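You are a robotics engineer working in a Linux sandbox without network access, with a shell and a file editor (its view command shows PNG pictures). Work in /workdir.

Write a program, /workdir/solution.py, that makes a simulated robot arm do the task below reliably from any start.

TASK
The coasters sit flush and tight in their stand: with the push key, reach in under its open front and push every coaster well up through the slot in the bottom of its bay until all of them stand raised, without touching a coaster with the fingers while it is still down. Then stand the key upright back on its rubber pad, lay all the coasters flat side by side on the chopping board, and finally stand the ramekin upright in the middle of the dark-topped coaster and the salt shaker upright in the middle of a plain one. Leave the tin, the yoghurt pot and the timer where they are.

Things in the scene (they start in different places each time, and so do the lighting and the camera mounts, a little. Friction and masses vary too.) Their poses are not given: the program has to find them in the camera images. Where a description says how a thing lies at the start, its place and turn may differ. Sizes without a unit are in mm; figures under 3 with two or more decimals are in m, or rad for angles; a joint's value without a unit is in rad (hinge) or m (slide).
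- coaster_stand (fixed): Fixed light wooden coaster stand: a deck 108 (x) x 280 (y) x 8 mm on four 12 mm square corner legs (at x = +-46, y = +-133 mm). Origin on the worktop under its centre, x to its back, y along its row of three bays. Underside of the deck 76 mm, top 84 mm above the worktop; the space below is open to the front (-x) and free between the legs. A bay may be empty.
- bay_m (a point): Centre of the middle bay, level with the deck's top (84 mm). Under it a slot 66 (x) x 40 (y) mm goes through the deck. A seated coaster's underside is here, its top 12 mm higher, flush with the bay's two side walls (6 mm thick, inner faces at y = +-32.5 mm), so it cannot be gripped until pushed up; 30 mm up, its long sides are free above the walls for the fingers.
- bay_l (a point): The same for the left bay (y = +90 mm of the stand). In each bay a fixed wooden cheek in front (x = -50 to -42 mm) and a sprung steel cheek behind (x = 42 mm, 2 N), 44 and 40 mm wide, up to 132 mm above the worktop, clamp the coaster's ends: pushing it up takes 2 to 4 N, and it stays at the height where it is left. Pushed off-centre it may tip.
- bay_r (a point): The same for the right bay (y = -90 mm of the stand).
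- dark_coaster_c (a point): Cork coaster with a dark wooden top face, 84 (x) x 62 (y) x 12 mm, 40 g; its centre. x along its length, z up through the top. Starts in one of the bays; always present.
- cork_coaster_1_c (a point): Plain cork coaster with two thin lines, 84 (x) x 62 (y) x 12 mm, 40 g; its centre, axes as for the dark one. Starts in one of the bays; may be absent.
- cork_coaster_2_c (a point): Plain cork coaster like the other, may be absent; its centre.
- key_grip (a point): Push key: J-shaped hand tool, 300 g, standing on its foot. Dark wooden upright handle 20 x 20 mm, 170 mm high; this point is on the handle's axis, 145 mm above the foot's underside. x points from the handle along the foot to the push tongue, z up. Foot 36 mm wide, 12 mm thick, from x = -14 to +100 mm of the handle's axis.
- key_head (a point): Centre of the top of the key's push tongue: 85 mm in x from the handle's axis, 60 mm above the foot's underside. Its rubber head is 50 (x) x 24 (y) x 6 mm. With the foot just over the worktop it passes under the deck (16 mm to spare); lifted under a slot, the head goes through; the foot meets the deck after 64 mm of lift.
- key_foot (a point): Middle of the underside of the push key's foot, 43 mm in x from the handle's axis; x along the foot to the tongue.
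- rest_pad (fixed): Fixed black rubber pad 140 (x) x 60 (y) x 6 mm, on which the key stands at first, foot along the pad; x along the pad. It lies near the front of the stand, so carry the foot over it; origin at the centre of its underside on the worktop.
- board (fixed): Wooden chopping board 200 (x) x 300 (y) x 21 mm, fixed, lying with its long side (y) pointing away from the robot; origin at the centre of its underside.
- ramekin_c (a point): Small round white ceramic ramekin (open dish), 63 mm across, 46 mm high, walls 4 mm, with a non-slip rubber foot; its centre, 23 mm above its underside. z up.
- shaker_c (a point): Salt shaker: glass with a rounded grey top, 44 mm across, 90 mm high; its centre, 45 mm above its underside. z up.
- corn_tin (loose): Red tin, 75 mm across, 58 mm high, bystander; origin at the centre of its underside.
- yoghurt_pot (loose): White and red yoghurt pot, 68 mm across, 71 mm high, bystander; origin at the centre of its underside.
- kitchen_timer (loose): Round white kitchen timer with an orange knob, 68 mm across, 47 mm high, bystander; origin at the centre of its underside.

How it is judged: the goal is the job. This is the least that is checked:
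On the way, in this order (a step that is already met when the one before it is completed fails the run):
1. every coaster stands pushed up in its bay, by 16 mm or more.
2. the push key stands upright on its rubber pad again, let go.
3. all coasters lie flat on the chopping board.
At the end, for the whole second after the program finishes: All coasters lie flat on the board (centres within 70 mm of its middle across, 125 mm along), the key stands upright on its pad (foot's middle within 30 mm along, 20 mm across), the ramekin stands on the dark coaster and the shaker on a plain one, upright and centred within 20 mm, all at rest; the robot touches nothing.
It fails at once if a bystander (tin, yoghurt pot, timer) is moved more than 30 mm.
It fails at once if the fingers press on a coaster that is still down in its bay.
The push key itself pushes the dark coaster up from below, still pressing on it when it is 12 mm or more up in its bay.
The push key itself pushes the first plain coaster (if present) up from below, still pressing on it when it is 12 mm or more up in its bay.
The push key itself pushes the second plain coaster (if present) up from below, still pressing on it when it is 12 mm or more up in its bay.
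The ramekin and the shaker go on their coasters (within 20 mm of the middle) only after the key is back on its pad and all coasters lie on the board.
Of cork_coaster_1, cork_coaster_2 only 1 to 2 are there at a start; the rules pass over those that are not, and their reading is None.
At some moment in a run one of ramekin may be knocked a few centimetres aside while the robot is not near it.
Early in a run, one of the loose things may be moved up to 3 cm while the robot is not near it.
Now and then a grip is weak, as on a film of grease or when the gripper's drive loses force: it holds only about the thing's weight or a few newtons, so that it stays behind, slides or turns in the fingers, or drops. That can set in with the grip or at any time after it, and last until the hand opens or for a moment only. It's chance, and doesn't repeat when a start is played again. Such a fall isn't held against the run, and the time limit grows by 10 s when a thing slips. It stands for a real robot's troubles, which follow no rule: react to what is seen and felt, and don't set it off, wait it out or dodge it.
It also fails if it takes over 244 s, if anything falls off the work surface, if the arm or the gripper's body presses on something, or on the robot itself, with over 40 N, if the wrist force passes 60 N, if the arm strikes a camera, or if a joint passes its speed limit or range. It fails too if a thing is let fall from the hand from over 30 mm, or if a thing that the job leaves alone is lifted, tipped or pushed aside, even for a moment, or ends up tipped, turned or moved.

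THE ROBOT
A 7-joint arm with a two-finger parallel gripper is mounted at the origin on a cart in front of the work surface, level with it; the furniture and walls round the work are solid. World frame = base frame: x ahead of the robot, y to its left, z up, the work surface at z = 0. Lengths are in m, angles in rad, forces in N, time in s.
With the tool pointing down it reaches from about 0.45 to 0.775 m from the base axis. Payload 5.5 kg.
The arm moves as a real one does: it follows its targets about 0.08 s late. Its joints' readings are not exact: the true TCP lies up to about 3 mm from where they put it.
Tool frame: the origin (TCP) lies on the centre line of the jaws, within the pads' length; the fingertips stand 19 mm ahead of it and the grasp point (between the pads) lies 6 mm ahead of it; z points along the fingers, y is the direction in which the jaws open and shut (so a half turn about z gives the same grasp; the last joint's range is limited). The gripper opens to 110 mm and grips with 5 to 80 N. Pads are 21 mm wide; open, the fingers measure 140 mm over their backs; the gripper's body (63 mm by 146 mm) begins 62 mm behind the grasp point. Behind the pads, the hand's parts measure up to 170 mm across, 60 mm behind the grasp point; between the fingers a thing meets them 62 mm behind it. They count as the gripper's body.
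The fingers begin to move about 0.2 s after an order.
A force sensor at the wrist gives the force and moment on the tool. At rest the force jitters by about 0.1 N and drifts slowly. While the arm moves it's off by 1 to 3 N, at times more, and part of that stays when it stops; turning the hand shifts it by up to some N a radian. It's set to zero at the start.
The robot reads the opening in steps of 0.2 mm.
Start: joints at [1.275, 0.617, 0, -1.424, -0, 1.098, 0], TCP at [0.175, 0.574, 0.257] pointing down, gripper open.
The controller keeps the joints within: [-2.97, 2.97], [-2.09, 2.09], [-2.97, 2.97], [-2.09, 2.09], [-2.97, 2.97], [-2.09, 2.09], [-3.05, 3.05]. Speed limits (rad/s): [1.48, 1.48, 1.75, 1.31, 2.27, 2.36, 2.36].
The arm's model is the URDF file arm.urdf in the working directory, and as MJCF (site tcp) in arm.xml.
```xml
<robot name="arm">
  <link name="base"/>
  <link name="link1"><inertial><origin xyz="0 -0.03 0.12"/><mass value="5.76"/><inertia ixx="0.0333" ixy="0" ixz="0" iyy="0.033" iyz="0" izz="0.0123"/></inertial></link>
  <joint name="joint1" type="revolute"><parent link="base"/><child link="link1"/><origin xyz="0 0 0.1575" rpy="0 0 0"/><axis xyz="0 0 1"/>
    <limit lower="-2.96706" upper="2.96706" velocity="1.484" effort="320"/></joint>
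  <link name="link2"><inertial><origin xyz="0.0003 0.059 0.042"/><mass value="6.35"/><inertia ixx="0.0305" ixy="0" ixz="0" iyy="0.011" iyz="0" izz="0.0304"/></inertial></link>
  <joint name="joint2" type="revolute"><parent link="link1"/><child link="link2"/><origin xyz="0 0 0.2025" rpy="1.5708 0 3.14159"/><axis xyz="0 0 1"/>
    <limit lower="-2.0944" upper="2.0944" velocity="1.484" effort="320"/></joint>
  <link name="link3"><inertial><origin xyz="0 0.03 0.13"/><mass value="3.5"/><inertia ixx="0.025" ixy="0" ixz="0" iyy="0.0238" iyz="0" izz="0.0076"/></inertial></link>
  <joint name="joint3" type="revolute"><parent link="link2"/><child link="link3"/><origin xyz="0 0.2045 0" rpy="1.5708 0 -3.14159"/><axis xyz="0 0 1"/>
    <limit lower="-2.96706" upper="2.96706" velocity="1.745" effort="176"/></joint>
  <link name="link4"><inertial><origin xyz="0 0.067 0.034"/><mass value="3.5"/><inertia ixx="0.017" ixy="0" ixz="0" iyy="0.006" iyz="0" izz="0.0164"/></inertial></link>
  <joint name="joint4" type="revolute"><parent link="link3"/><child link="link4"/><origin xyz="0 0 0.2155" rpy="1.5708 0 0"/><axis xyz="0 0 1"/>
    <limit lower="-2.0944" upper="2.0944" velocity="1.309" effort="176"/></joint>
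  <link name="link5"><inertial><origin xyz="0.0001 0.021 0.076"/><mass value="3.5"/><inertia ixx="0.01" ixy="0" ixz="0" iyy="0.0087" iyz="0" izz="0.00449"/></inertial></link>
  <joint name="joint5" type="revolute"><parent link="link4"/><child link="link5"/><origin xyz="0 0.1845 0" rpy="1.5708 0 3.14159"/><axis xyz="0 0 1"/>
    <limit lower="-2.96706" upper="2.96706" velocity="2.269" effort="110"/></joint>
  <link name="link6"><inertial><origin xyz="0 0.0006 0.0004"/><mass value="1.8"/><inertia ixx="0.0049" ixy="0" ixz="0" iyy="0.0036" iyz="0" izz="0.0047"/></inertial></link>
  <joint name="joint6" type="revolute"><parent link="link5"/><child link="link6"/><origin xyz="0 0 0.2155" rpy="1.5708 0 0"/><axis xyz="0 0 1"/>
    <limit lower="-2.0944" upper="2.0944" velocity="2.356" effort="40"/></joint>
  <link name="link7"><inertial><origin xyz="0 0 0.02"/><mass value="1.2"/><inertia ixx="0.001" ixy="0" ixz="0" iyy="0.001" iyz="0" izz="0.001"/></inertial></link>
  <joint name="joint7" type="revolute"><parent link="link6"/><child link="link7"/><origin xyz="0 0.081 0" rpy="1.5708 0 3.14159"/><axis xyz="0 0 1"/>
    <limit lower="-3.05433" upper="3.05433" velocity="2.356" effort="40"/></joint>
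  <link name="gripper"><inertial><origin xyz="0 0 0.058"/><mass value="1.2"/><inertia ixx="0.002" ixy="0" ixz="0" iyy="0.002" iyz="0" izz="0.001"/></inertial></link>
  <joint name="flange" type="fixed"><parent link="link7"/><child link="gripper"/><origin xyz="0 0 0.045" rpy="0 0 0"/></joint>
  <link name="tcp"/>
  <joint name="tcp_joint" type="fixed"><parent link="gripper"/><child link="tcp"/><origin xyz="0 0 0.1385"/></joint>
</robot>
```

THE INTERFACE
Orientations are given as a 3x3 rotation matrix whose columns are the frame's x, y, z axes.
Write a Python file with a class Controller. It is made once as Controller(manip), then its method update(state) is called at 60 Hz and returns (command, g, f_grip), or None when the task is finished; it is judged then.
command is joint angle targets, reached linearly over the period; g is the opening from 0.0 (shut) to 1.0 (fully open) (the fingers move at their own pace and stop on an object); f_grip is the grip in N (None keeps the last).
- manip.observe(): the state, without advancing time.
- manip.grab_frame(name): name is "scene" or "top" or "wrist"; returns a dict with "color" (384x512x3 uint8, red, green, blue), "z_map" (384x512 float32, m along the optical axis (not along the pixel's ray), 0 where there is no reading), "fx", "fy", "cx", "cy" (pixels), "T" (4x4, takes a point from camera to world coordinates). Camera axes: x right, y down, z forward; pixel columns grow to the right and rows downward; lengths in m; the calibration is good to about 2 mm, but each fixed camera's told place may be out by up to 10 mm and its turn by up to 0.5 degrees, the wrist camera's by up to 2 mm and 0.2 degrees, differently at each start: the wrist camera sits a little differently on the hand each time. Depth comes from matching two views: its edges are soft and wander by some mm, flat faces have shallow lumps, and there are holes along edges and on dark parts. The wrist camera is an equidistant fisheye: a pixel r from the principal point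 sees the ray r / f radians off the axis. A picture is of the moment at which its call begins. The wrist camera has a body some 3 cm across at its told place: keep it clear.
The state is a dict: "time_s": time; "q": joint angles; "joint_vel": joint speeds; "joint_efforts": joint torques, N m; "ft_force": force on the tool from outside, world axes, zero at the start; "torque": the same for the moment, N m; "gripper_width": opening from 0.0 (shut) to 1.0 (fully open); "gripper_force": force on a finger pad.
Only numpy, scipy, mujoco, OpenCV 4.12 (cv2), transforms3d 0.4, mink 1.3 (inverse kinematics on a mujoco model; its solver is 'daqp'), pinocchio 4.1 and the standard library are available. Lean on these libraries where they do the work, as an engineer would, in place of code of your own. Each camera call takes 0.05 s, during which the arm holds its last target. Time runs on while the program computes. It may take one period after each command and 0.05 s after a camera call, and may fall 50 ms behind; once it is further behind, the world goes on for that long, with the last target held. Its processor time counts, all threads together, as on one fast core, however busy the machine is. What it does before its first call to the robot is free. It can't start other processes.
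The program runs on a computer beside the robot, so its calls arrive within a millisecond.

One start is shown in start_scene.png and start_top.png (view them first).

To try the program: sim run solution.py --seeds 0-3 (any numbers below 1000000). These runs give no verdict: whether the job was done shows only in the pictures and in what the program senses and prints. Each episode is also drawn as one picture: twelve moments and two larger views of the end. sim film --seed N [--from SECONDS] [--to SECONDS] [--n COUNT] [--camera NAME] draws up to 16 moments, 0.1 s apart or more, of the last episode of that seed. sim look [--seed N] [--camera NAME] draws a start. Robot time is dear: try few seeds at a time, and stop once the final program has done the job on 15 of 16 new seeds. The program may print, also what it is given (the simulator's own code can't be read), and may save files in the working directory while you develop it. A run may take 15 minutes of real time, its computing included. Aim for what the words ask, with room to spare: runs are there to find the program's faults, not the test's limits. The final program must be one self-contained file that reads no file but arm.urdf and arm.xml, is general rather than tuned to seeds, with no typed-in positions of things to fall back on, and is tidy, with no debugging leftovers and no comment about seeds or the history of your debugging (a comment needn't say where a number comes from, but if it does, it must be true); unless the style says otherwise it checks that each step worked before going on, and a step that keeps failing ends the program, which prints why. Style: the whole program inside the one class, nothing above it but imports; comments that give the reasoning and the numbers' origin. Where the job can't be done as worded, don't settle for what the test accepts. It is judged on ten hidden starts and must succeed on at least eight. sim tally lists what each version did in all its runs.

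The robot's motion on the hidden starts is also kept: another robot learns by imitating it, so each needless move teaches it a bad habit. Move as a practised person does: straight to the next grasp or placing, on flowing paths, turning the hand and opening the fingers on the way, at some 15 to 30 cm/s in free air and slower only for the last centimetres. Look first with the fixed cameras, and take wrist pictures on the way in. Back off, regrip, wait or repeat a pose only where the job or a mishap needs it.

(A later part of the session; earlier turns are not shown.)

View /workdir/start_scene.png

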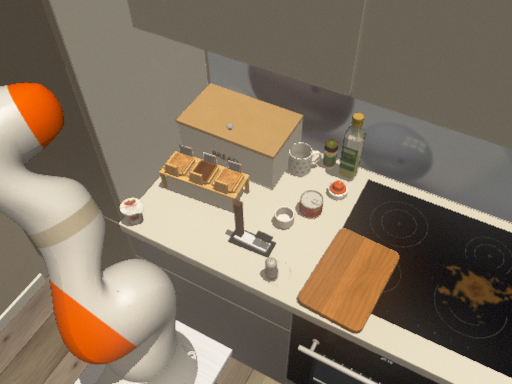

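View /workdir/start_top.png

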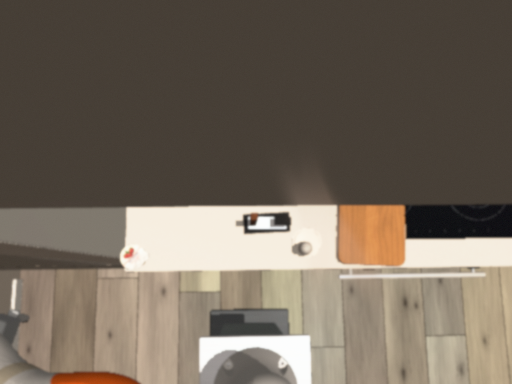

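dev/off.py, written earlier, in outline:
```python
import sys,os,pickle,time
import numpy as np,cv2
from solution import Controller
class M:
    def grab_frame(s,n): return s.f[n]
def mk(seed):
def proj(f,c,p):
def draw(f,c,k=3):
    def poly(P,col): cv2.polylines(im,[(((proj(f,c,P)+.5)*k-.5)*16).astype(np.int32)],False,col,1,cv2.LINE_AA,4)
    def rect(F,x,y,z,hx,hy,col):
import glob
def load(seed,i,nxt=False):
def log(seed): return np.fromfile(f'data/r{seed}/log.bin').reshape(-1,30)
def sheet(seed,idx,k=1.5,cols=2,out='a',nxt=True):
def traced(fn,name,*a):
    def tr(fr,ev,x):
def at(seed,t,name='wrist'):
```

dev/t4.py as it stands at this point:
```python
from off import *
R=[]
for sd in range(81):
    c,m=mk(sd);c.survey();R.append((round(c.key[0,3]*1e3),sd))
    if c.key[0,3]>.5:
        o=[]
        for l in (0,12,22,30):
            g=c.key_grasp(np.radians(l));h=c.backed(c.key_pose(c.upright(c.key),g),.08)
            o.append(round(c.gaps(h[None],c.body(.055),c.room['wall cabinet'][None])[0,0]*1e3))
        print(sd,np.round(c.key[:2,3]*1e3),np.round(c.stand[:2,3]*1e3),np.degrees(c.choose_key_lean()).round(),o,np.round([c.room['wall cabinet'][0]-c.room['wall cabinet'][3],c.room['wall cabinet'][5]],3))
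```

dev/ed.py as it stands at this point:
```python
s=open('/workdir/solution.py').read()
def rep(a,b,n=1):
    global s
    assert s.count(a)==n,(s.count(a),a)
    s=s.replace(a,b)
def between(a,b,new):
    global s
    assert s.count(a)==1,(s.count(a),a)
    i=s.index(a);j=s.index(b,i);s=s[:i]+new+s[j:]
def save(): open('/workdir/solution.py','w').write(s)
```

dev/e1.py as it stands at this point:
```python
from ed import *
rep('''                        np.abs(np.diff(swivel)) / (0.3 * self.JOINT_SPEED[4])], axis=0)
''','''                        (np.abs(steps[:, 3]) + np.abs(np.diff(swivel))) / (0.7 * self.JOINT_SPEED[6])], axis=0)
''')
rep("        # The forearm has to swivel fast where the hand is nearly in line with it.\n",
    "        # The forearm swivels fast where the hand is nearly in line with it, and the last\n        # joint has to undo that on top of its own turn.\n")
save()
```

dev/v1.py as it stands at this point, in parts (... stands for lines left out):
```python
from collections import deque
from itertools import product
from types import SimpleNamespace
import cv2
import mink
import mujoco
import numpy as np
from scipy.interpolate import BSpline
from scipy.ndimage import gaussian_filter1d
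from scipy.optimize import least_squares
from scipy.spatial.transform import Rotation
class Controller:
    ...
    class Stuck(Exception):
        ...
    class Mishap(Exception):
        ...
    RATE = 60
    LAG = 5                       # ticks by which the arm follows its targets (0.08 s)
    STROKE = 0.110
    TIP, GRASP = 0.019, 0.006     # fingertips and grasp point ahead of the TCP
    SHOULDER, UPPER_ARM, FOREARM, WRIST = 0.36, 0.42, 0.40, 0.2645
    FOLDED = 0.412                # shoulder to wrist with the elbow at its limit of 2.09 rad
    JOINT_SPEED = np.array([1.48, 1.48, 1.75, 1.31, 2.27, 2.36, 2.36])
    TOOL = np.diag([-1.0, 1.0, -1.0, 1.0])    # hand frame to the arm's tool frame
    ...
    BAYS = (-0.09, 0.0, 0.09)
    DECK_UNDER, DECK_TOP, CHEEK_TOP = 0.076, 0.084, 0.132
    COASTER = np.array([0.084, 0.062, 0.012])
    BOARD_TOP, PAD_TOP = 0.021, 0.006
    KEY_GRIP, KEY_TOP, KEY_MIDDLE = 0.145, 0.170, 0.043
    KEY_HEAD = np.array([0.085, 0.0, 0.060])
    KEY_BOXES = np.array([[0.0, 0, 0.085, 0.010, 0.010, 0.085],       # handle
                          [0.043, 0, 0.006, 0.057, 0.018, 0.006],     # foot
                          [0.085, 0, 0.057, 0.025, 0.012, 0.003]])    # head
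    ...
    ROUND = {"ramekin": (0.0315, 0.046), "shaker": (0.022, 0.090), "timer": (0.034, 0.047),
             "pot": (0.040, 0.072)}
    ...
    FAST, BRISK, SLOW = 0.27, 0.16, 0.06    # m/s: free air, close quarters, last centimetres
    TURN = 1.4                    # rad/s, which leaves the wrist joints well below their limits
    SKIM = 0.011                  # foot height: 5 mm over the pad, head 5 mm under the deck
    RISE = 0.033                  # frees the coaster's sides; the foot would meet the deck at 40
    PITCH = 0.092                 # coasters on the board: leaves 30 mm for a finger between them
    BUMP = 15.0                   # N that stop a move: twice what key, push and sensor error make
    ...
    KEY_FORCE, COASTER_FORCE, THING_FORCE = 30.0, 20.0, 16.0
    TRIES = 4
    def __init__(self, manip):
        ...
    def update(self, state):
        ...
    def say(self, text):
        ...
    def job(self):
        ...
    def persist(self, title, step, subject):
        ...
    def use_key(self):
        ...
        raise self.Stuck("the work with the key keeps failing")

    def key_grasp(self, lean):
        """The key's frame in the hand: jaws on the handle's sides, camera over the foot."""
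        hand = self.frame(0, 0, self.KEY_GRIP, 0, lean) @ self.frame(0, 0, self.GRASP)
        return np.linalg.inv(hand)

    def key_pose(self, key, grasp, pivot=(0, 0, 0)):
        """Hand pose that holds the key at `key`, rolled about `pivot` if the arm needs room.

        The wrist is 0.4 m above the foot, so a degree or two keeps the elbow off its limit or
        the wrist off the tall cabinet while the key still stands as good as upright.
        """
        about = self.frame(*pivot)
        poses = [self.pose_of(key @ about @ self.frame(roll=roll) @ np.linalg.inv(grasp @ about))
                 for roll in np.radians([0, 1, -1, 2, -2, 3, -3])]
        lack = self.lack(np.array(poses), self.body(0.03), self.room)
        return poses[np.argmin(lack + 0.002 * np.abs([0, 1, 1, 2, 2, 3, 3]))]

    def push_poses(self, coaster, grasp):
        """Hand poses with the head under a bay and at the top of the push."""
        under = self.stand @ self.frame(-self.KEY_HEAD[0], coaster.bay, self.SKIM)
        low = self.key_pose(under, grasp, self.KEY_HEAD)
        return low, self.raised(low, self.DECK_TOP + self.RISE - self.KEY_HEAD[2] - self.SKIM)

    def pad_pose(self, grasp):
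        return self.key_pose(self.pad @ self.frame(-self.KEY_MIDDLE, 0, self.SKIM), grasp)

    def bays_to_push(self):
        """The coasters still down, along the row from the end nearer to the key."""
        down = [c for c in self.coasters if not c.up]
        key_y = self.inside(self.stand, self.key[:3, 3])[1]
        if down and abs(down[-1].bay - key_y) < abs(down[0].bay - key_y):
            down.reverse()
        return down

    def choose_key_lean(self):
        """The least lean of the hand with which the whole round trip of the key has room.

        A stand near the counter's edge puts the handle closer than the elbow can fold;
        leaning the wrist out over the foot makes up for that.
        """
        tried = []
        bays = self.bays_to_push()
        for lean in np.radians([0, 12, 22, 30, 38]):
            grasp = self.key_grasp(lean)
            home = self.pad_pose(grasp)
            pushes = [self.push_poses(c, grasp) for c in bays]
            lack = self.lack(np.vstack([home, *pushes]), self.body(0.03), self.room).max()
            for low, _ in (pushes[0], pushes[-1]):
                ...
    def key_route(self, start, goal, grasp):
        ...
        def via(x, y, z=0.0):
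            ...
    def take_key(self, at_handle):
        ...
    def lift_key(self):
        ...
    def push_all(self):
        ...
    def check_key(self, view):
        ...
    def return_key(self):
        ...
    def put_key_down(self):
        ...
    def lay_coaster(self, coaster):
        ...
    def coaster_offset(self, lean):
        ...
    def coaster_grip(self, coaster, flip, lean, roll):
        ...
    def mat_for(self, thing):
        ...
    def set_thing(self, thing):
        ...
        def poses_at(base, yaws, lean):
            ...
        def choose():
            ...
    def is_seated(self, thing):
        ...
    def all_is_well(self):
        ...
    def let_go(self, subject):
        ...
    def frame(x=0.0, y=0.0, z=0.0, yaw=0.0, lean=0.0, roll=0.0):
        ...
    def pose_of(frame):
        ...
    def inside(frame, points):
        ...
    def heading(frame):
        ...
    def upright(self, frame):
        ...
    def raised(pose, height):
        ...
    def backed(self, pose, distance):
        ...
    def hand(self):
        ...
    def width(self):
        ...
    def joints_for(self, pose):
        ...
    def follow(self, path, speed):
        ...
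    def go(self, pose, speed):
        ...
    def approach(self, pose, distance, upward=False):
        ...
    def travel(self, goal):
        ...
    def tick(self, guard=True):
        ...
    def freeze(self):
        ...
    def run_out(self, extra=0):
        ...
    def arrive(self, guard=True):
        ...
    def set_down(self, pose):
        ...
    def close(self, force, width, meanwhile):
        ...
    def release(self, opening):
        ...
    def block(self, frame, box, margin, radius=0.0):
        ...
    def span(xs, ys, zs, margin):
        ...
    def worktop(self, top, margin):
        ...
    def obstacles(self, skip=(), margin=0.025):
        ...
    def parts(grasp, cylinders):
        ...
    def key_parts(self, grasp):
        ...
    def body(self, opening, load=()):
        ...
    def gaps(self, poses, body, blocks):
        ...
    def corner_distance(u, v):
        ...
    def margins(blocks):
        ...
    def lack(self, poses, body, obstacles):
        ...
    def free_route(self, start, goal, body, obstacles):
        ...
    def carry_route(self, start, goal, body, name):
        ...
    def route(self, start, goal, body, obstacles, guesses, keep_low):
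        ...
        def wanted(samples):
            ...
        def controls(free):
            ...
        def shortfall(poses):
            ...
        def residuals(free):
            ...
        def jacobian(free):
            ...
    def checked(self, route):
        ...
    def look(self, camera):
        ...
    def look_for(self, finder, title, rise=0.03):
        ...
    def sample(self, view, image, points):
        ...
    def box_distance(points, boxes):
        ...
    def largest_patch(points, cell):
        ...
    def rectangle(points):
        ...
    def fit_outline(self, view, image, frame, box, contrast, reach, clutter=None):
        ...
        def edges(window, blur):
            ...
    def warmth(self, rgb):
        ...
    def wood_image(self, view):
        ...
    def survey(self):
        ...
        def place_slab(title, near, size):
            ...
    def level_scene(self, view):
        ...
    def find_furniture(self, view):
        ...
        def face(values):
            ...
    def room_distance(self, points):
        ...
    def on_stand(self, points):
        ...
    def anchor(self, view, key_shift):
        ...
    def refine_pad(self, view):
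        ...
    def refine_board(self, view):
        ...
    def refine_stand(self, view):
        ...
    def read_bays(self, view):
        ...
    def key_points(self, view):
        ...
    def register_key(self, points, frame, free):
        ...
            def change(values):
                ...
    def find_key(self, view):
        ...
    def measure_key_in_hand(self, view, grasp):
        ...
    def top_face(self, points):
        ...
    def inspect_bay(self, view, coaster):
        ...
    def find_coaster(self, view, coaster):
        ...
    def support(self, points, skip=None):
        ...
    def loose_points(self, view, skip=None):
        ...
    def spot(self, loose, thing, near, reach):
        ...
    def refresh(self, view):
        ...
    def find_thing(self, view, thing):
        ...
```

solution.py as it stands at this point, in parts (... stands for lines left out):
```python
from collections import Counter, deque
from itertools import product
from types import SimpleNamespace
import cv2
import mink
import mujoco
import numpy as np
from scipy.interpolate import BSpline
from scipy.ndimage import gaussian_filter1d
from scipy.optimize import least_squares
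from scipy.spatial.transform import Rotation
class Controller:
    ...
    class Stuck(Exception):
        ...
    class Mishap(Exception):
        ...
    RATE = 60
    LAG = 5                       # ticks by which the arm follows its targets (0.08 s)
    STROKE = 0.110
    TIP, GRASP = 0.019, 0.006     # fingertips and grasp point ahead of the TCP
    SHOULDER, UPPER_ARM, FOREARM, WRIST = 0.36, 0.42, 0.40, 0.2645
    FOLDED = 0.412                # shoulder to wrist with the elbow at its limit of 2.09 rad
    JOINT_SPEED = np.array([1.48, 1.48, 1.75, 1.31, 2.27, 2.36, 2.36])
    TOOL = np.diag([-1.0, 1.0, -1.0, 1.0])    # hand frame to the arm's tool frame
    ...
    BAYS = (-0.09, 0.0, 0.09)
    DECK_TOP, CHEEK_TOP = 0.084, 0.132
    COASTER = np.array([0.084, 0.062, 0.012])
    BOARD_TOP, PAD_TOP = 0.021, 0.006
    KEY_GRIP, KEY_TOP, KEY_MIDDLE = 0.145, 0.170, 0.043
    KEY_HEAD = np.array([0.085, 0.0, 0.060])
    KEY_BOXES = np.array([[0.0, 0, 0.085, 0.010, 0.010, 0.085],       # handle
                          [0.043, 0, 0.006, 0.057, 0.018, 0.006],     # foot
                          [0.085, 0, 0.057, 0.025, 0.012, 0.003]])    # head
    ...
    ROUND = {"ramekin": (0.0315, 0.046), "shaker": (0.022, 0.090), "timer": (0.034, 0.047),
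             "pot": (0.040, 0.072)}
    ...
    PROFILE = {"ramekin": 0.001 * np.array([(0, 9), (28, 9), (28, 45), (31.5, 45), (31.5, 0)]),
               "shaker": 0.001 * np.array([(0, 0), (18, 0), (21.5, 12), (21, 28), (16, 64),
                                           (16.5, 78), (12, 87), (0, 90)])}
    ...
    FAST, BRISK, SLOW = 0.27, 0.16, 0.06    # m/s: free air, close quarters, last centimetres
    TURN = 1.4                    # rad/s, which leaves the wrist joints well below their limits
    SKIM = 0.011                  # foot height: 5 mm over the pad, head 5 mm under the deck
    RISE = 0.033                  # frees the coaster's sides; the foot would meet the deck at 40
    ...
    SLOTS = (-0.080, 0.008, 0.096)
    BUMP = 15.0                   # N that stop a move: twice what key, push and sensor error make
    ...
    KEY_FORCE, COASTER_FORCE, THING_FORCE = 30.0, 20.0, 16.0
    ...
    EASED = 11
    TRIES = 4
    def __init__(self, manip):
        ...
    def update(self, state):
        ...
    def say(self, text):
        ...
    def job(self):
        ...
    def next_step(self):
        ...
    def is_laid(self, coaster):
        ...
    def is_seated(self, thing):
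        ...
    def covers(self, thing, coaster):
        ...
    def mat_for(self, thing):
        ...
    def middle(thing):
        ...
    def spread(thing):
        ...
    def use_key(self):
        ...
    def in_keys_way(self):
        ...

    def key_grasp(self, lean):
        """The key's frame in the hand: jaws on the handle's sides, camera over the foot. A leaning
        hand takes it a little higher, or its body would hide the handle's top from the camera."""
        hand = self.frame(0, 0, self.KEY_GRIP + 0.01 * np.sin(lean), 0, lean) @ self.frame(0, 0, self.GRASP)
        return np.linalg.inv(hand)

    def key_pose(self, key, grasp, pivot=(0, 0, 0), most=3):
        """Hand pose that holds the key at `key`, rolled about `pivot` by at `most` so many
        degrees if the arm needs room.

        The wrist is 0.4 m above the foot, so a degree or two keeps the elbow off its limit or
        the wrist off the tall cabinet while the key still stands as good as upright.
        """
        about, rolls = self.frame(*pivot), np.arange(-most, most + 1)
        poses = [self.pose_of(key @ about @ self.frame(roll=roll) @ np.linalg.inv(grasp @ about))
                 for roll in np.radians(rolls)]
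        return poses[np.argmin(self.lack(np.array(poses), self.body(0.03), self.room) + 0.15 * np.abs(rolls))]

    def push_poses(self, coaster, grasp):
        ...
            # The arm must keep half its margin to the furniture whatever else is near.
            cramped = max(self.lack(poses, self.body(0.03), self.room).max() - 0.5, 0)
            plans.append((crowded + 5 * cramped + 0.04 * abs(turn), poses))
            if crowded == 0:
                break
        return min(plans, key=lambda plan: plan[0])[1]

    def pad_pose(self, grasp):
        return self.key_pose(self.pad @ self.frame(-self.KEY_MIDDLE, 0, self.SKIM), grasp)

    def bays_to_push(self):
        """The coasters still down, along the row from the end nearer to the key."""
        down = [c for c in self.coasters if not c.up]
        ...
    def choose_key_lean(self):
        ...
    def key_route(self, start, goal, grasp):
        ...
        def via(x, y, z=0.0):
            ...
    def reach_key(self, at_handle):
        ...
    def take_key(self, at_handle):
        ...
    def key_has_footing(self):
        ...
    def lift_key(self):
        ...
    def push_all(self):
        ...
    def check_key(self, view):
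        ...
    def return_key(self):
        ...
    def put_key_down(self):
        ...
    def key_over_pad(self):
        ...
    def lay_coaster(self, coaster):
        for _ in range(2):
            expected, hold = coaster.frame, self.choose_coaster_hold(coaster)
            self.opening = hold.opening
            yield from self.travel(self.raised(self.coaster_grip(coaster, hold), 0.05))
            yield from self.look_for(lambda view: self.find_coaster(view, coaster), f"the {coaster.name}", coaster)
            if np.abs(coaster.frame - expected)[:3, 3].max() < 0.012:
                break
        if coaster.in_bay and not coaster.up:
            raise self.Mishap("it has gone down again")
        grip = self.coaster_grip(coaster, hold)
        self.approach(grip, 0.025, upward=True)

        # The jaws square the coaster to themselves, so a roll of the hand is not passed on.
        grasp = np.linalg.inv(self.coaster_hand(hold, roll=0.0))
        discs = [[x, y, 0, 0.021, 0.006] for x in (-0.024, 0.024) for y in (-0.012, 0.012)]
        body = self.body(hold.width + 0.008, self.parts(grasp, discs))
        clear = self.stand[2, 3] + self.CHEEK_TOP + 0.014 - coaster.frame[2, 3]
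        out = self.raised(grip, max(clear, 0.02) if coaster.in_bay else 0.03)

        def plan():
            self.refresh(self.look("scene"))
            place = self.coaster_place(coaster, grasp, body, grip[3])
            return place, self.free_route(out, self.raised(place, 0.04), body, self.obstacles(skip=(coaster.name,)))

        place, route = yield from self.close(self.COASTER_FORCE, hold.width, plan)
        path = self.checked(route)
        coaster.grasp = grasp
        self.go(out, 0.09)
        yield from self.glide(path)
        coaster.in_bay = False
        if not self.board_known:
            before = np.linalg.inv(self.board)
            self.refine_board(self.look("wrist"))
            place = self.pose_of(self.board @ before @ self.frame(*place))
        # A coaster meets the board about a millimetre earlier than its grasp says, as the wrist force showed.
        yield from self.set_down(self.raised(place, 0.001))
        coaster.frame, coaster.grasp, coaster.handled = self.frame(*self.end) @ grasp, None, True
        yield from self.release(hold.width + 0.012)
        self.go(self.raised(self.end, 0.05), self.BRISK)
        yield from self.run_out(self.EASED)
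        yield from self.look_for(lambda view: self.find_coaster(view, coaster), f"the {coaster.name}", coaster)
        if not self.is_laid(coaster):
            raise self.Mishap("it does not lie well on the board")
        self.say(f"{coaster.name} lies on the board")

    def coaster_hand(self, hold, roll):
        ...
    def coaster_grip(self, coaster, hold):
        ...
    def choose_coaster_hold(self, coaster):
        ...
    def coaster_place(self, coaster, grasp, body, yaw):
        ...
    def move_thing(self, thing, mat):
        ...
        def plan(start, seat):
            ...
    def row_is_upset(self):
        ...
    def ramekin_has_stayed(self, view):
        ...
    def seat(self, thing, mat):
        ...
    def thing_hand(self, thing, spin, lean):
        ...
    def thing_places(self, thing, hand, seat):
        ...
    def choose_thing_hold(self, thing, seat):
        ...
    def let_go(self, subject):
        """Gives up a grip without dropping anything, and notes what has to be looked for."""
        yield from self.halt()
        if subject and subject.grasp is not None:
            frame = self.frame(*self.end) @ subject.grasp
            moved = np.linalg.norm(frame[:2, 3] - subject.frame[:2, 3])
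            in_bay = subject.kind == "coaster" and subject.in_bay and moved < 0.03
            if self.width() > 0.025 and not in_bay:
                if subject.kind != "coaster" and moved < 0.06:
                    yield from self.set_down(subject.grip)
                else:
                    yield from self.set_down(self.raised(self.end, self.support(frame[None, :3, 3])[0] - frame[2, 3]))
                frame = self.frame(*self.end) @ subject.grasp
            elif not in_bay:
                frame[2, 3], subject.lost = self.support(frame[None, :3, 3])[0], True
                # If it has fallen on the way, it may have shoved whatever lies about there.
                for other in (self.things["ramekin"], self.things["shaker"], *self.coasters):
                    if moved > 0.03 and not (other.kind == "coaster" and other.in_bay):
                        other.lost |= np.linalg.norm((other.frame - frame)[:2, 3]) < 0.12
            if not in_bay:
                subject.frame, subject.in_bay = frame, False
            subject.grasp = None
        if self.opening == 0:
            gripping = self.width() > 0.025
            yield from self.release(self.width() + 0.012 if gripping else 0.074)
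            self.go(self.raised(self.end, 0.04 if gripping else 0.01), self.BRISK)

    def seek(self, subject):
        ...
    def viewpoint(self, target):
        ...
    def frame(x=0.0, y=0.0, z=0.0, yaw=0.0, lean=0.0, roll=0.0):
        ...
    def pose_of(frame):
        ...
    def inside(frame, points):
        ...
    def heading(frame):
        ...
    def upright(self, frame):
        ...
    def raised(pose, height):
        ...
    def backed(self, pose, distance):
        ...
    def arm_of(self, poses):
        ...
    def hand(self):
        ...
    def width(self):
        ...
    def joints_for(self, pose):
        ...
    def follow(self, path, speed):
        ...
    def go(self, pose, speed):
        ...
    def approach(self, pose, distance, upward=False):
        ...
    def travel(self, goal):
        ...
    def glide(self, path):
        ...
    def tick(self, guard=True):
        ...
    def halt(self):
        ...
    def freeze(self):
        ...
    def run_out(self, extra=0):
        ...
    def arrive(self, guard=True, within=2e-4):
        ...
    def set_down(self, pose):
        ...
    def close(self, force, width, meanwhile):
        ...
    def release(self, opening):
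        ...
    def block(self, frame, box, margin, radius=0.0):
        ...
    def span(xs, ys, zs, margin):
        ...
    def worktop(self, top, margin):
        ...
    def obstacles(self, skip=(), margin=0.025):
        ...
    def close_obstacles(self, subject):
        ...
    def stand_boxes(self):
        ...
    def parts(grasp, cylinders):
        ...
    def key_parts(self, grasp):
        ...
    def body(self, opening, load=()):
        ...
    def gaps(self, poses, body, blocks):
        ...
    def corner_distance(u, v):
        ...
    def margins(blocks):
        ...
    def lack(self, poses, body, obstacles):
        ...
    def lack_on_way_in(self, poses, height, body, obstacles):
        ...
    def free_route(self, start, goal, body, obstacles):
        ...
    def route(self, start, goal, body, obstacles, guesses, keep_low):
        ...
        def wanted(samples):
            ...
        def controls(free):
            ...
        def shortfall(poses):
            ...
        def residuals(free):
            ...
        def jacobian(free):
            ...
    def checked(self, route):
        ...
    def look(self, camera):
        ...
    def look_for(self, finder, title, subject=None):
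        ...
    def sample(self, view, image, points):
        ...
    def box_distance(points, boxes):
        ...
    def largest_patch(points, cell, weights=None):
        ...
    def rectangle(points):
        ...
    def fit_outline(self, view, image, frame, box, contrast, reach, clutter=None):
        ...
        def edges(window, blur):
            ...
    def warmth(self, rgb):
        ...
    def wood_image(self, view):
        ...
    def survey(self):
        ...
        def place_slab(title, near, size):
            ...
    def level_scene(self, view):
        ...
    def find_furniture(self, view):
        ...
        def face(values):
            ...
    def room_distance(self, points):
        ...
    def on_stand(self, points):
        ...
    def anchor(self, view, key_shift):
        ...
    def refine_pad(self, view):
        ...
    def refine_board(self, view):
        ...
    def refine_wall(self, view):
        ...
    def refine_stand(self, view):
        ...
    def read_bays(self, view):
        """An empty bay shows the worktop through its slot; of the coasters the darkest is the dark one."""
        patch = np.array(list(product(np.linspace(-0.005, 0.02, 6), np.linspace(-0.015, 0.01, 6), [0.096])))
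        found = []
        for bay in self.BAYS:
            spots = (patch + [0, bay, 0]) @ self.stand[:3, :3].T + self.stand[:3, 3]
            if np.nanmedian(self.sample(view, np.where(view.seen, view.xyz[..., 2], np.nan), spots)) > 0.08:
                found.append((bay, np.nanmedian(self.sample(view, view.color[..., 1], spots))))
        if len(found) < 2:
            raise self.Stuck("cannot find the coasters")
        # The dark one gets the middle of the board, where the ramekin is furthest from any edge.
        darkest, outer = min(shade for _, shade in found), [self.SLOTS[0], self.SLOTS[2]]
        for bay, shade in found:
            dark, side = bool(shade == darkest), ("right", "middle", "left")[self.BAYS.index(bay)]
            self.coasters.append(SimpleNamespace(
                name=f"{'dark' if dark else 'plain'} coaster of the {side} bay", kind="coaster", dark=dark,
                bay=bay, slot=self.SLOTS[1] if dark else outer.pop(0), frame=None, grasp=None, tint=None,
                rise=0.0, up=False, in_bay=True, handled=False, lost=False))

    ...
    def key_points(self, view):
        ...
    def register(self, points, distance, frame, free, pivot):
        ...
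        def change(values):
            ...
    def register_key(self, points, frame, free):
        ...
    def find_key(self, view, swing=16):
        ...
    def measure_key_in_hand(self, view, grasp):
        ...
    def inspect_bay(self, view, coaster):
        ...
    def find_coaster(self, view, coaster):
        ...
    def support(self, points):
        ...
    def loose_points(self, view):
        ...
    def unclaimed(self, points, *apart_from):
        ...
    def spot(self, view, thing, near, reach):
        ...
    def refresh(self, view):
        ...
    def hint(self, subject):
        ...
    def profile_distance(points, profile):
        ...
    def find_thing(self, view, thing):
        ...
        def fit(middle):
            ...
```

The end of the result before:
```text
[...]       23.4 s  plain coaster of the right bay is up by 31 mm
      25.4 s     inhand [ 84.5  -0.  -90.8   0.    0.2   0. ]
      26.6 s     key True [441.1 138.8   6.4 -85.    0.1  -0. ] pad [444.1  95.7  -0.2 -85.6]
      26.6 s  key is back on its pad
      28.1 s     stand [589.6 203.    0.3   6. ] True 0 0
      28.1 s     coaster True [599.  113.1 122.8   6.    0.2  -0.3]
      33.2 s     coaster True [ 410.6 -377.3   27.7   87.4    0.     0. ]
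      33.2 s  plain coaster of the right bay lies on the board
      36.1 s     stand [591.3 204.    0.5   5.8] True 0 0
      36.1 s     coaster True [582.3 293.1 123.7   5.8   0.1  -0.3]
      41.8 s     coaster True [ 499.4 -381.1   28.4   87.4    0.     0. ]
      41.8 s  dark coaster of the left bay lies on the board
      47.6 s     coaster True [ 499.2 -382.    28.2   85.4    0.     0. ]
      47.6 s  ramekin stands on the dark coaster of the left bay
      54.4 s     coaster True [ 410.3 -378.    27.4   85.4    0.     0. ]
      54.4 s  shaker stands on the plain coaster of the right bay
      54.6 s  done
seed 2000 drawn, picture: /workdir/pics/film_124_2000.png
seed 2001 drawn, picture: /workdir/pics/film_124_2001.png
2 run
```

```bash
cd /workdir && cat > dev/t4.py <<'E'
from off import *
P=lambda c,F: None if F is None else np.round(c.pose_of(F)*[1000,1000,1000,57.3,57.3,57.3],1)
for sd,a,b,k in((2000,9.0,13,6),(2001,14.2,16.2,3)):
  L=log(sd)
  for r in L[(L[:,0]>a)&(L[:,0]<b)][::k]: print(np.round(np.r_[r[0],r[1:4]*1000,r[4:7]*57.3,r[21:24],r[27:30]],1))
for i in range(0,11):
    c,f=load(2000,i,True);print(i,f['name'],round(f['st']['time_s'],1),{k:np.round(t.frame[:2,3]*1e3).tolist() for k,t in c.things.items()},round(c.wall,3))
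sheet(2000,[0,at(2000,8.2),at(2000,9.9),at(2000,11.3),at(2000,12.4)],1.2,3);a=cv2.imread('pics/a.png')
sheet(2001,[at(2001,14.3),at(2001,17),at(2001,17.7)],1.2,3);cv2.imwrite('pics/a.png',np.vstack([a,cv2.imread('pics/a.png')]))
E
cd dev && python3 t4.py
```

View /workdir/pics/a.png

```text
[  9.  446.3 135.3 164.2   1.9   0.1   0.    0.3  -2.1  -4.2  19.8  30.    0. ]
[  9.1 446.6 150.8 164.1   2.9   0.1   0.   -0.1  -2.   -1.9  19.8  30.    0. ]
[  9.2 446.9 166.6 164.1   4.    0.1   0.   -0.3  -0.2  -3.   19.8  30.    0. ]
[  9.3 447.1 182.5 164.1   5.    0.1   0.   -1.2  -0.9  -2.6  19.8  30.    0. ]
[  9.4 447.4 198.4 164.1   6.1   0.1   0.   -0.2  -1.4  -2.9  19.8  30.    0. ]
[  9.5 447.7 214.2 164.1   7.2   0.1   0.    1.8  -0.6  -2.8  19.8  30.    0. ]
[  9.6 448.  230.1 164.1   8.2   0.1   0.    0.1   1.3  -2.1  19.8  30.    0. ]
[  9.7 448.2 246.  164.1   9.3   0.1   0.   -0.6   0.9  -1.4  19.8  30.    0. ]
[  9.8 448.5 261.4 164.1  10.3   0.1   0.    0.7   0.5  -3.2  19.8  30.    0. ]
[  9.9 448.7 273.4 164.1  11.1   0.1   0.   -0.1   1.   -3.2  19.8  30.    0. ]
[ 10.1 448.8 279.5 164.1  11.3   0.1   0.1   0.2  -1.1  -3.2  19.8  30.    0. ]
[ 10.2 448.8 282.4 164.1   9.5   0.1   0.6  -0.4   0.4  -3.1  19.8  30.    0. ]
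[ 10.3 448.8 286.6 164.    5.3   0.1   1.7   0.6  -0.4  -2.9  19.8  30.    0. ]
[ 10.4 448.7 292.3 163.9  -0.4   0.1   3.3  -0.   -0.4  -2.5  19.8  30.    0. ]
[ 10.5 448.7 297.7 164.3  -5.8   0.1   4.7   0.8  -0.7  -2.5  19.8  30.    0. ]
[ 10.6 448.7 301.1 166.4  -9.3   0.1   5.7  -0.5  -0.3  -3.1  19.8  30.    0. ]
[ 10.7 448.7 302.2 171.  -10.4   0.1   6.   -0.3   0.5  -4.4  19.8  30.    0. ]
[ 10.8 448.7 302.3 178.  -10.5   0.1   6.   -0.1  -0.   -4.1  19.8  30.    0. ]
[ 10.9 448.7 302.3 186.4 -10.5   0.1   6.    1.    0.5  -5.4  19.8  30.    0. ]
[ 11.  448.7 302.3 195.2 -10.5   0.1   6.    1.2  -0.   -4.8  19.8  30.    0. ]
[ 11.1 448.7 302.3 203.  -10.5   0.1   6.    0.9   0.2  -3.5  19.8  30.    0. ]
[ 11.2 448.7 302.3 208.  -10.5   0.1   6.    0.8  -0.6  -4.   19.8  30.    0. ]
[ 11.3 448.7 302.3 209.7 -10.5   0.1   6.    1.   -0.5  -3.7  19.8  30.    0. ]
[ 11.6 448.7 302.5 209.  -10.5   0.1   5.9   1.    0.1  -4.4  19.8  30.    0. ]
[ 11.6 448.8 303.2 204.6 -10.5   0.1   5.7   1.3  -0.1  -2.   19.8  30.    0. ]
[ 11.8 449.  304.7 195.7 -10.5   0.    5.1   0.1  -0.1  -1.6  19.8  30.    0. ]
[ 11.8 449.3 306.7 184.2 -10.5   0.    4.3  -0.5   0.7  -2.5  19.8  30.    0. ]
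[ 12.  449.6 308.5 173.1 -10.5  -0.    3.6   0.6   0.3  -2.1  19.8  30.    0. ]
[ 12.  449.7 309.7 164.5 -10.5  -0.    3.2   0.3  -4.8  -0.9  19.8  30.    0. ]
[ 12.2 449.7 309.5 165.8 -10.5  -0.    3.2   5.9 -18.1  -9.4  19.8  30.   55. ]
[ 12.2 449.7 309.5 165.9 -10.5  -0.    3.2  -0.4 -15.2  -6.4  19.8  30.   55. ]
[ 12.4 449.7 309.5 166.1 -10.5  -0.    3.2  -0.8 -16.   -3.8  24.5   0.   55. ]
[ 12.5 449.7 309.4 166.  -10.5  -0.    3.2  -1.2 -16.3  -1.9  53.1   0.   55. ]
[ 12.6 449.7 308.5 165.8 -10.5  -0.    3.2  -0.1  -9.9  -2.6  54.7   0.   55. ]
[ 12.7 449.6 307.3 165.5 -10.5  -0.    3.2   0.1  -0.    0.1  54.9   0.   55. ]
[ 12.8 449.6 306.7 165.4 -10.5  -0.    3.2   0.2  -0.3  -0.   54.9   0.   55. ]
[ 12.9 449.9 306.4 168.1 -10.6  -0.    3.2   0.4  -0.3  -0.9  54.9   0.   55. ]
[ 14.2 595.9 115.1 186.4   4.1   0.2  -0.3   0.   -1.5  -0.3  73.9   0.   74. ]
[ 14.3 598.3 114.7 183.5   5.4   0.2  -0.3   2.5  -2.   -0.8  73.9   0.   74. ]
[ 14.4 599.4 114.6 180.8   6.    0.2  -0.3   0.6   0.3   0.6  73.9   0.   74. ]
[ 14.4 599.7 114.5 178.    6.2   0.2  -0.3   1.2  -0.1   0.1  73.9   0.   74. ]
[ 14.5 599.6 114.4 174.5   6.1   0.2  -0.3   2.1  -0.3   0.7  73.9   0.   74. ]
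[ 14.5 599.4 114.3 170.3   6.1   0.2  -0.3   1.1   0.5   0.8  73.9   0.   74. ]
[ 14.6 599.3 114.1 165.4   6.    0.2  -0.3   0.6   0.4   0.7  73.9   0.   74. ]
[ 14.6 599.1 114.  160.2   6.    0.2  -0.3   0.7   0.5   0.8  73.9   0.   74. ]
[ 14.7 599.  113.9 155.1   6.    0.2  -0.3   0.8  -0.1   0.1  73.9   0.   74. ]
[ 14.7 599.  113.9 150.6   5.9   0.2  -0.3   0.6   0.8   0.3  73.9   0.   74. ]
[ 14.8 598.9 113.9 146.9   5.9   0.2  -0.3  -0.    0.   -0.5  73.9   0.   74. ]
[ 14.8 598.9 113.9 143.9   5.9   0.2  -0.3   0.9  -0.3  -0.8  73.9   0.   74. ]
[ 14.9 598.9 113.9 141.6   5.9   0.2  -0.3   1.3  -0.2  -0.6  73.9   0.   74. ]
[ 14.9 598.9 113.9 139.9   5.9   0.2  -0.3   0.9   0.3  -0.1  73.9   0.   74. ]
[ 15.  598.9 113.9 138.8   5.9   0.2  -0.3   1.2  -0.2   0.1  73.9   0.   74. ]
[ 15.  598.9 113.9 138.2   5.9   0.2  -0.3   0.3   0.4  -0.1  73.9   0.    0. ]
[ 15.1 598.9 113.9 138.    5.9   0.2  -0.3   0.3   0.1  -0.1  73.9   0.    0. ]
[ 15.2 598.9 113.9 138.    5.9   0.2  -0.3   0.4  -0.1   0.2  73.9   0.    0. ]
[ 15.2 598.9 113.9 138.    5.9   0.2  -0.3   0.6  -0.1   0.1  69.2   0.    0. ]
[ 15.3 598.9 113.9 138.    5.9   0.2  -0.3   0.6  -0.4   0.1  61.4  20.    0. ]
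[ 15.3 598.9 113.9 138.    5.9   0.2  -0.3   0.4  -0.1   0.2  61.2  20.    0. ]
[ 15.4 598.9 113.9 138.2   5.9   0.2  -0.3   0.7  -0.2  -0.1  61.2  20.    0. ]
[ 15.4 598.9 113.9 138.9   5.9   0.2  -0.3   0.9  -0.   -2.1  61.2  20.    0. ]
[ 15.5 598.9 113.9 140.4   5.9   0.2  -0.3   0.8  -0.2  -1.   61.6   6.3   0. ]
[ 15.5 598.9 113.9 142.7   5.9   0.2  -0.3   0.9   0.3  -0.7  61.6   3.3   0. ]
[ 15.6 598.9 113.9 145.9   5.9   0.2  -0.3   1.1   0.1  -3.2  61.2  20.    0. ]
[ 15.6 598.8 113.6 149.7   6.    0.2  -0.3   1.    0.4  -2.9  61.2  20.    0. ]
[ 15.7 598.3 112.2 153.8   6.2   0.2  -0.3   1.4   0.2  -2.7  61.2  20.    0. ]
[ 15.7 597.1 108.9 157.8   6.7   0.2  -0.3   5.1   2.2  -3.4  61.2  20.    0. ]
[ 15.8 595.  103.2 161.4   7.6   0.2  -0.3  11.8   5.9  -4.6  61.2  20.    0. ]
[ 15.8 597.6 110.3 156.5   6.5   0.2  -0.3  -8.4  -6.9   5.8  61.2  20.    0. ]
[ 15.9 597.8 110.4 156.5   6.5   0.2  -0.3   0.2  -0.8  -0.3  61.2  20.    0. ]
[ 15.9 598.1 110.5 156.4   6.5   0.2  -0.3  -0.    1.2  -0.2  61.2  20.    0. ]
[ 16.  598.6 110.8 156.3   6.5   0.2  -0.3   0.2   0.1   0.6  61.2  20.    0. ]
[ 16.  599.1 111.  156.2   6.5   0.2  -0.3   0.3  -0.5   0.8  61.2  20.    0. ]
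[ 16.1 599.6 111.3 156.1   6.5   0.2  -0.3   0.3   0.1   1.   61.2  20.    0. ]
[ 16.1 600.  111.5 156.    6.5   0.2  -0.3   0.7  -0.2  -0.5  61.2  20.    0. ]
[ 16.2 600.2 111.6 156.    6.5   0.2  -0.3   0.9  -0.1  -0.4  61.2  20.   73.2]
0 scene 0.0 {'pot 1': [690.0, -109.0], 'pot 2': [397.0, 302.0], 'timer': [689.0, -225.0], 'shaker': [413.0, -199.0], 'ramekin': [591.0, -123.0]} 0.378
1 wrist 3.4 {'pot 1': [696.0, -113.0], 'pot 2': [403.0, 299.0], 'timer': [695.0, -229.0], 'shaker': [419.0, -203.0], 'ramekin': [597.0, -127.0]} 0.374
2 scene 4.4 {'pot 1': [696.0, -113.0], 'pot 2': [403.0, 299.0], 'timer': [695.0, -229.0], 'shaker': [419.0, -203.0], 'ramekin': [597.0, -127.0]} 0.374
3 wrist 4.7 {'pot 1': [696.0, -113.0], 'pot 2': [403.0, 299.0], 'timer': [695.0, -229.0], 'shaker': [419.0, -203.0], 'ramekin': [597.0, -127.0]} 0.374
4 wrist 5.0 {'pot 1': [696.0, -113.0], 'pot 2': [403.0, 299.0], 'timer': [695.0, -229.0], 'shaker': [419.0, -203.0], 'ramekin': [597.0, -127.0]} 0.374
5 wrist 7.1 {'pot 1': [696.0, -113.0], 'pot 2': [403.0, 299.0], 'timer': [695.0, -229.0], 'shaker': [419.0, -203.0], 'ramekin': [597.0, -127.0]} 0.374
6 wrist 8.2 {'pot 1': [696.0, -113.0], 'pot 2': [403.0, 299.0], 'timer': [695.0, -229.0], 'shaker': [419.0, -203.0], 'ramekin': [597.0, -127.0]} 0.374
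7 wrist 9.9 {'pot 1': [696.0, -113.0], 'pot 2': [403.0, 299.0], 'timer': [695.0, -229.0], 'shaker': [419.0, -203.0], 'ramekin': [597.0, -127.0]} 0.381
8 wrist 11.3 {'pot 1': [696.0, -113.0], 'pot 2': [403.0, 299.0], 'timer': [695.0, -229.0], 'shaker': [419.0, -203.0], 'ramekin': [597.0, -127.0]} 0.381
9 wrist 11.3 {'pot 1': [696.0, -113.0], 'pot 2': [403.0, 299.0], 'timer': [695.0, -229.0], 'shaker': [419.0, -203.0], 'ramekin': [597.0, -127.0]} 0.381
10 wrist 12.4 {'pot 1': [696.0, -113.0], 'pot 2': [403.0, 299.0], 'timer': [695.0, -229.0], 'shaker': [419.0, -203.0], 'ramekin': [597.0, -127.0]} 0.381
```

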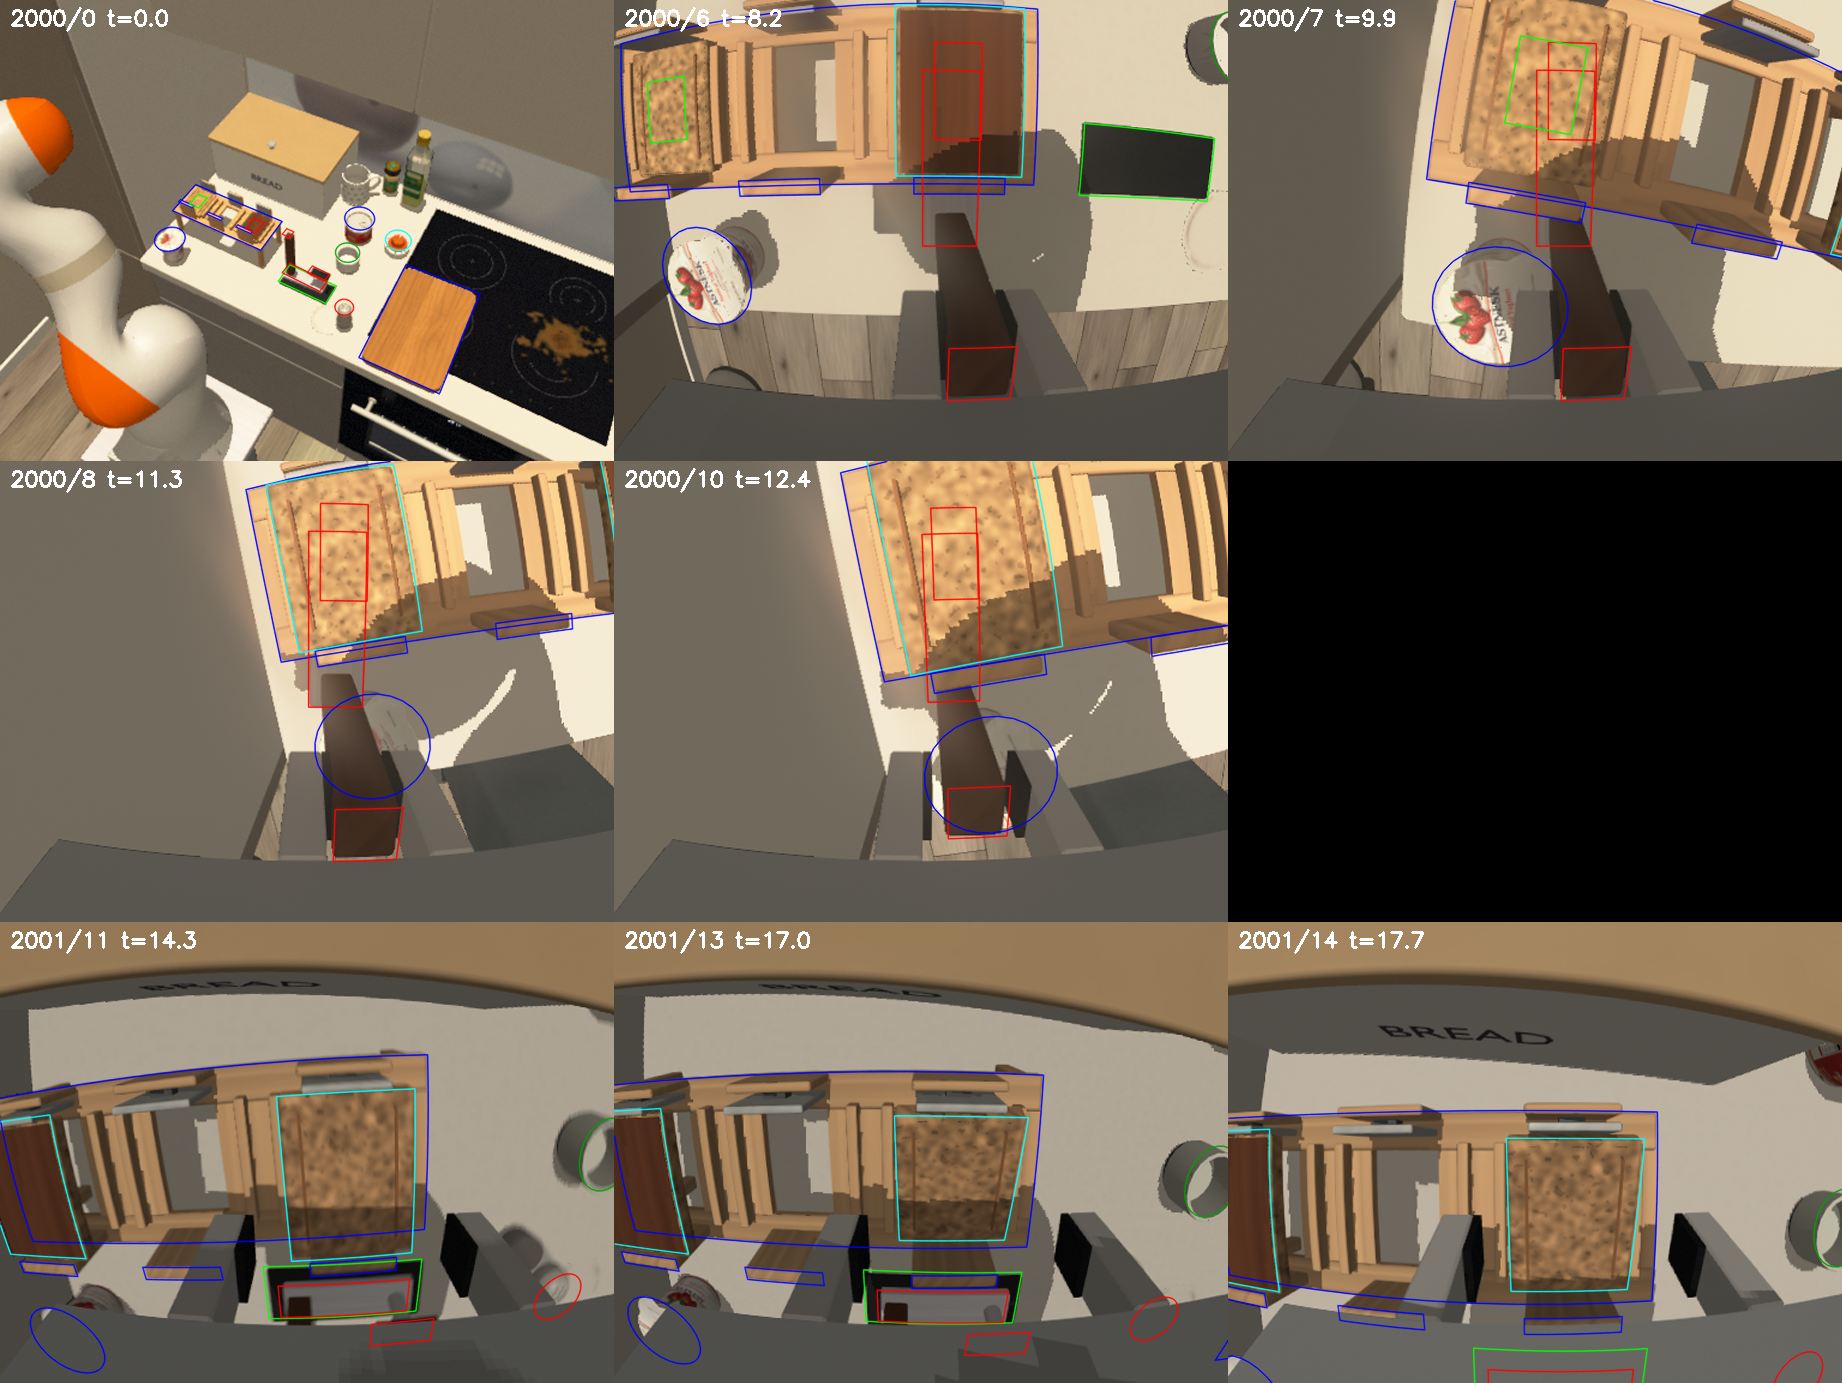

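```bash
cd /workdir && python3 - <<'E'
import pickle
for k,sd in ((81,2000),(82,2001)):
    f=pickle.load(open(f'data/r{sd}/f000.pkl','rb'));pickle.dump({'scene':f,'st':f['st']},open(f'data/s{k}.pkl','wb'))
E
cat > dev/e1.py <<'E'
from ed import *
between('''    def key_pose(self, key, grasp''','''    def pad_pose(self, grasp):''','''    def key_pose(self, key, grasp, pivot=(0, 0, 0)):
        """Hand pose that holds the key at `key`, rolled about `pivot` if the arm needs room.

        The wrist is 0.4 m above the foot, so a degree or two keeps the elbow off its limit or
        the hand off the tall cabinet while the key still stands as good as upright. More than
        three are taken only to keep half of a margin.
        """
        about, rolls = self.frame(*pivot), np.arange(-6, 7)
        poses = [self.pose_of(key @ about @ self.frame(roll=roll) @ np.linalg.inv(grasp @ about))
                 for roll in np.radians(rolls)]
        lack = self.lack(np.array(poses), self.body(0.03), self.room)
        costs = lack + 5 * np.maximum(lack - 0.5, 0) + 0.15 * np.abs(rolls) + 0.4 * np.maximum(np.abs(rolls) - 3, 0)
        return poses[np.argmin(costs)]

    def push_poses(self, coaster, grasp):
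        """Hand poses with the head under a bay and at the top of the push.

        Where a thing stands close to the handle, the key makes use of the slot's play, up to
        the last 3 mm: it goes further in, and shifts or turns its handle towards the middle bay.
        """
        inward, plans = -np.sign(coaster.bay), []
        for share, turn in [(0, 0), *product((0.5, 1), np.radians([0, 4, 8, 11]))]:
            sin, cos = np.sin(turn), np.cos(turn)
            play = 0.001 * np.array([33 - 3 - (25 * cos + 12 * sin), 20 - 3.3 - (25 * sin + 12 * cos)])
            head = self.stand @ self.frame(share * play[0], coaster.bay + share * inward * play[1], self.SKIM,
                                           -share * inward * turn)
            key = head @ self.frame(-self.KEY_HEAD[0])
            crowded = max(0.010 + self.spread(thing) - self.box_distance(
                self.inside(key, self.middle(thing)[None]) * [1, 1, 0], self.KEY_BOXES[1:2])[0]
                for thing in self.things.values())
            plans.append((max(crowded, 0) + 0.002 * share + 0.005 * share * turn, share, key))
        _, share, key = min(plans, key=lambda plan: plan[0])
        low = self.key_pose(key, grasp, self.KEY_HEAD)
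        # Once through the slot, the head is free to go in a little more as the foot comes up.
        rise = [0.003 * share, 0, self.DECK_TOP + self.RISE - self.KEY_HEAD[2] - self.SKIM]
        return low, low + np.r_[self.stand[:3, :3] @ rise, 0, 0, 0]

''')
rep("clear = self.stand[2, 3] + self.CHEEK_TOP + 0.014 - coaster.frame[2, 3]",
    "# Straight up until it is 16 mm over the cheeks: the smoothing starts the turn that much earlier.\n        clear = self.stand[2, 3] + self.CHEEK_TOP + 0.016 + self.COASTER[2] / 2 - coaster.frame[2, 3]")
rep("        coaster.grasp = grasp\n","        coaster.grasp, coaster.grip = grasp, grip\n")
rep("frame=None, grasp=None, tint=None,","frame=None, grasp=None, grip=None,\n                tint=None,")
rep("""                tint=None,
                rise=0.0,""","""                tint=None, rise=0.0,""")
between('''            if self.width() > 0.025 and not in_bay:''','''            elif not in_bay:''','''            if self.width() > 0.025:
                if in_bay or (subject.kind != "coaster" and moved < 0.06):
                    yield from self.set_down(subject.grip)
                else:
                    yield from self.set_down(self.raised(self.end, self.support(frame[None, :3, 3])[0] - frame[2, 3]))
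                frame = self.frame(*self.end) @ subject.grasp
''')
save()
E
cd dev && python3 e1.py; sed -n '/def let_go/,/def seek/p' ../solution.py; sed -n '/def push_all/,/def check_key/p' ../solution.py
```

```text
    def let_go(self, subject):
        """Gives up a grip without dropping anything, and notes what has to be looked for."""
        yield from self.halt()
        if subject and subject.grasp is not None:
            frame = self.frame(*self.end) @ subject.grasp
            moved = np.linalg.norm(frame[:2, 3] - subject.frame[:2, 3])
            in_bay = subject.kind == "coaster" and subject.in_bay and moved < 0.03
            if self.width() > 0.025:
                if in_bay or (subject.kind != "coaster" and moved < 0.06):
                    yield from self.set_down(subject.grip)
                else:
                    yield from self.set_down(self.raised(self.end, self.support(frame[None, :3, 3])[0] - frame[2, 3]))
                frame = self.frame(*self.end) @ subject.grasp
            elif not in_bay:
                frame[2, 3], subject.lost = self.support(frame[None, :3, 3])[0], True
                # If it has fallen on the way, it may have shoved whatever lies about there.
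                for other in (self.things["ramekin"], self.things["shaker"], *self.coasters):
                    if moved > 0.03 and not (other.kind == "coaster" and other.in_bay):
                        other.lost |= np.linalg.norm((other.frame - frame)[:2, 3]) < 0.12
            if not in_bay:
                subject.frame, subject.in_bay = frame, False
            subject.grasp = None
        if self.opening == 0:
            gripping = self.width() > 0.025
            yield from self.release(self.width() + 0.012 if gripping else 0.074)
            self.go(self.raised(self.end, 0.04 if gripping else 0.01), self.BRISK)

    def seek(self, subject):
    def push_all(self):
        self.lift_key()
        first = True
        for coaster in self.bays_to_push():
            low, _ = self.push_poses(coaster, self.key_in_hand)
            if first:
                self.follow(self.checked(self.key_route(self.end, low, self.key_in_hand)), self.BRISK)
                # A key that stays behind in a slippery grip feels much the same, so look.
                for _ in range(16):
                    yield from self.tick()
                self.check_key(self.look("wrist"))
                first = False
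            else:
                self.go(low, self.BRISK)
            yield from self.run_out(self.EASED)
            self.check_key((yield from self.look_for(self.refine_stand, "the stand")))
            low, high = self.push_poses(coaster, self.key_in_hand)
            self.go(low, self.SLOW)
            self.go(self.raised(low, 0.008), 0.05)    # into the slot
            self.go(high, 0.09)
            yield from self.arrive()
            view = self.look("wrist")
            self.check_key(view)
            self.inspect_bay(view, coaster)
            if not coaster.up:
                raise self.Mishap(f"the {coaster.name} has not come up")
            self.say(f"{coaster.name} is up by {1000 * coaster.rise:.0f} mm")
            self.refresh(view)
            self.go(self.raised(low, 0.012), 0.12)
            self.go(low, self.SLOW)

    def check_key(self, view):
```

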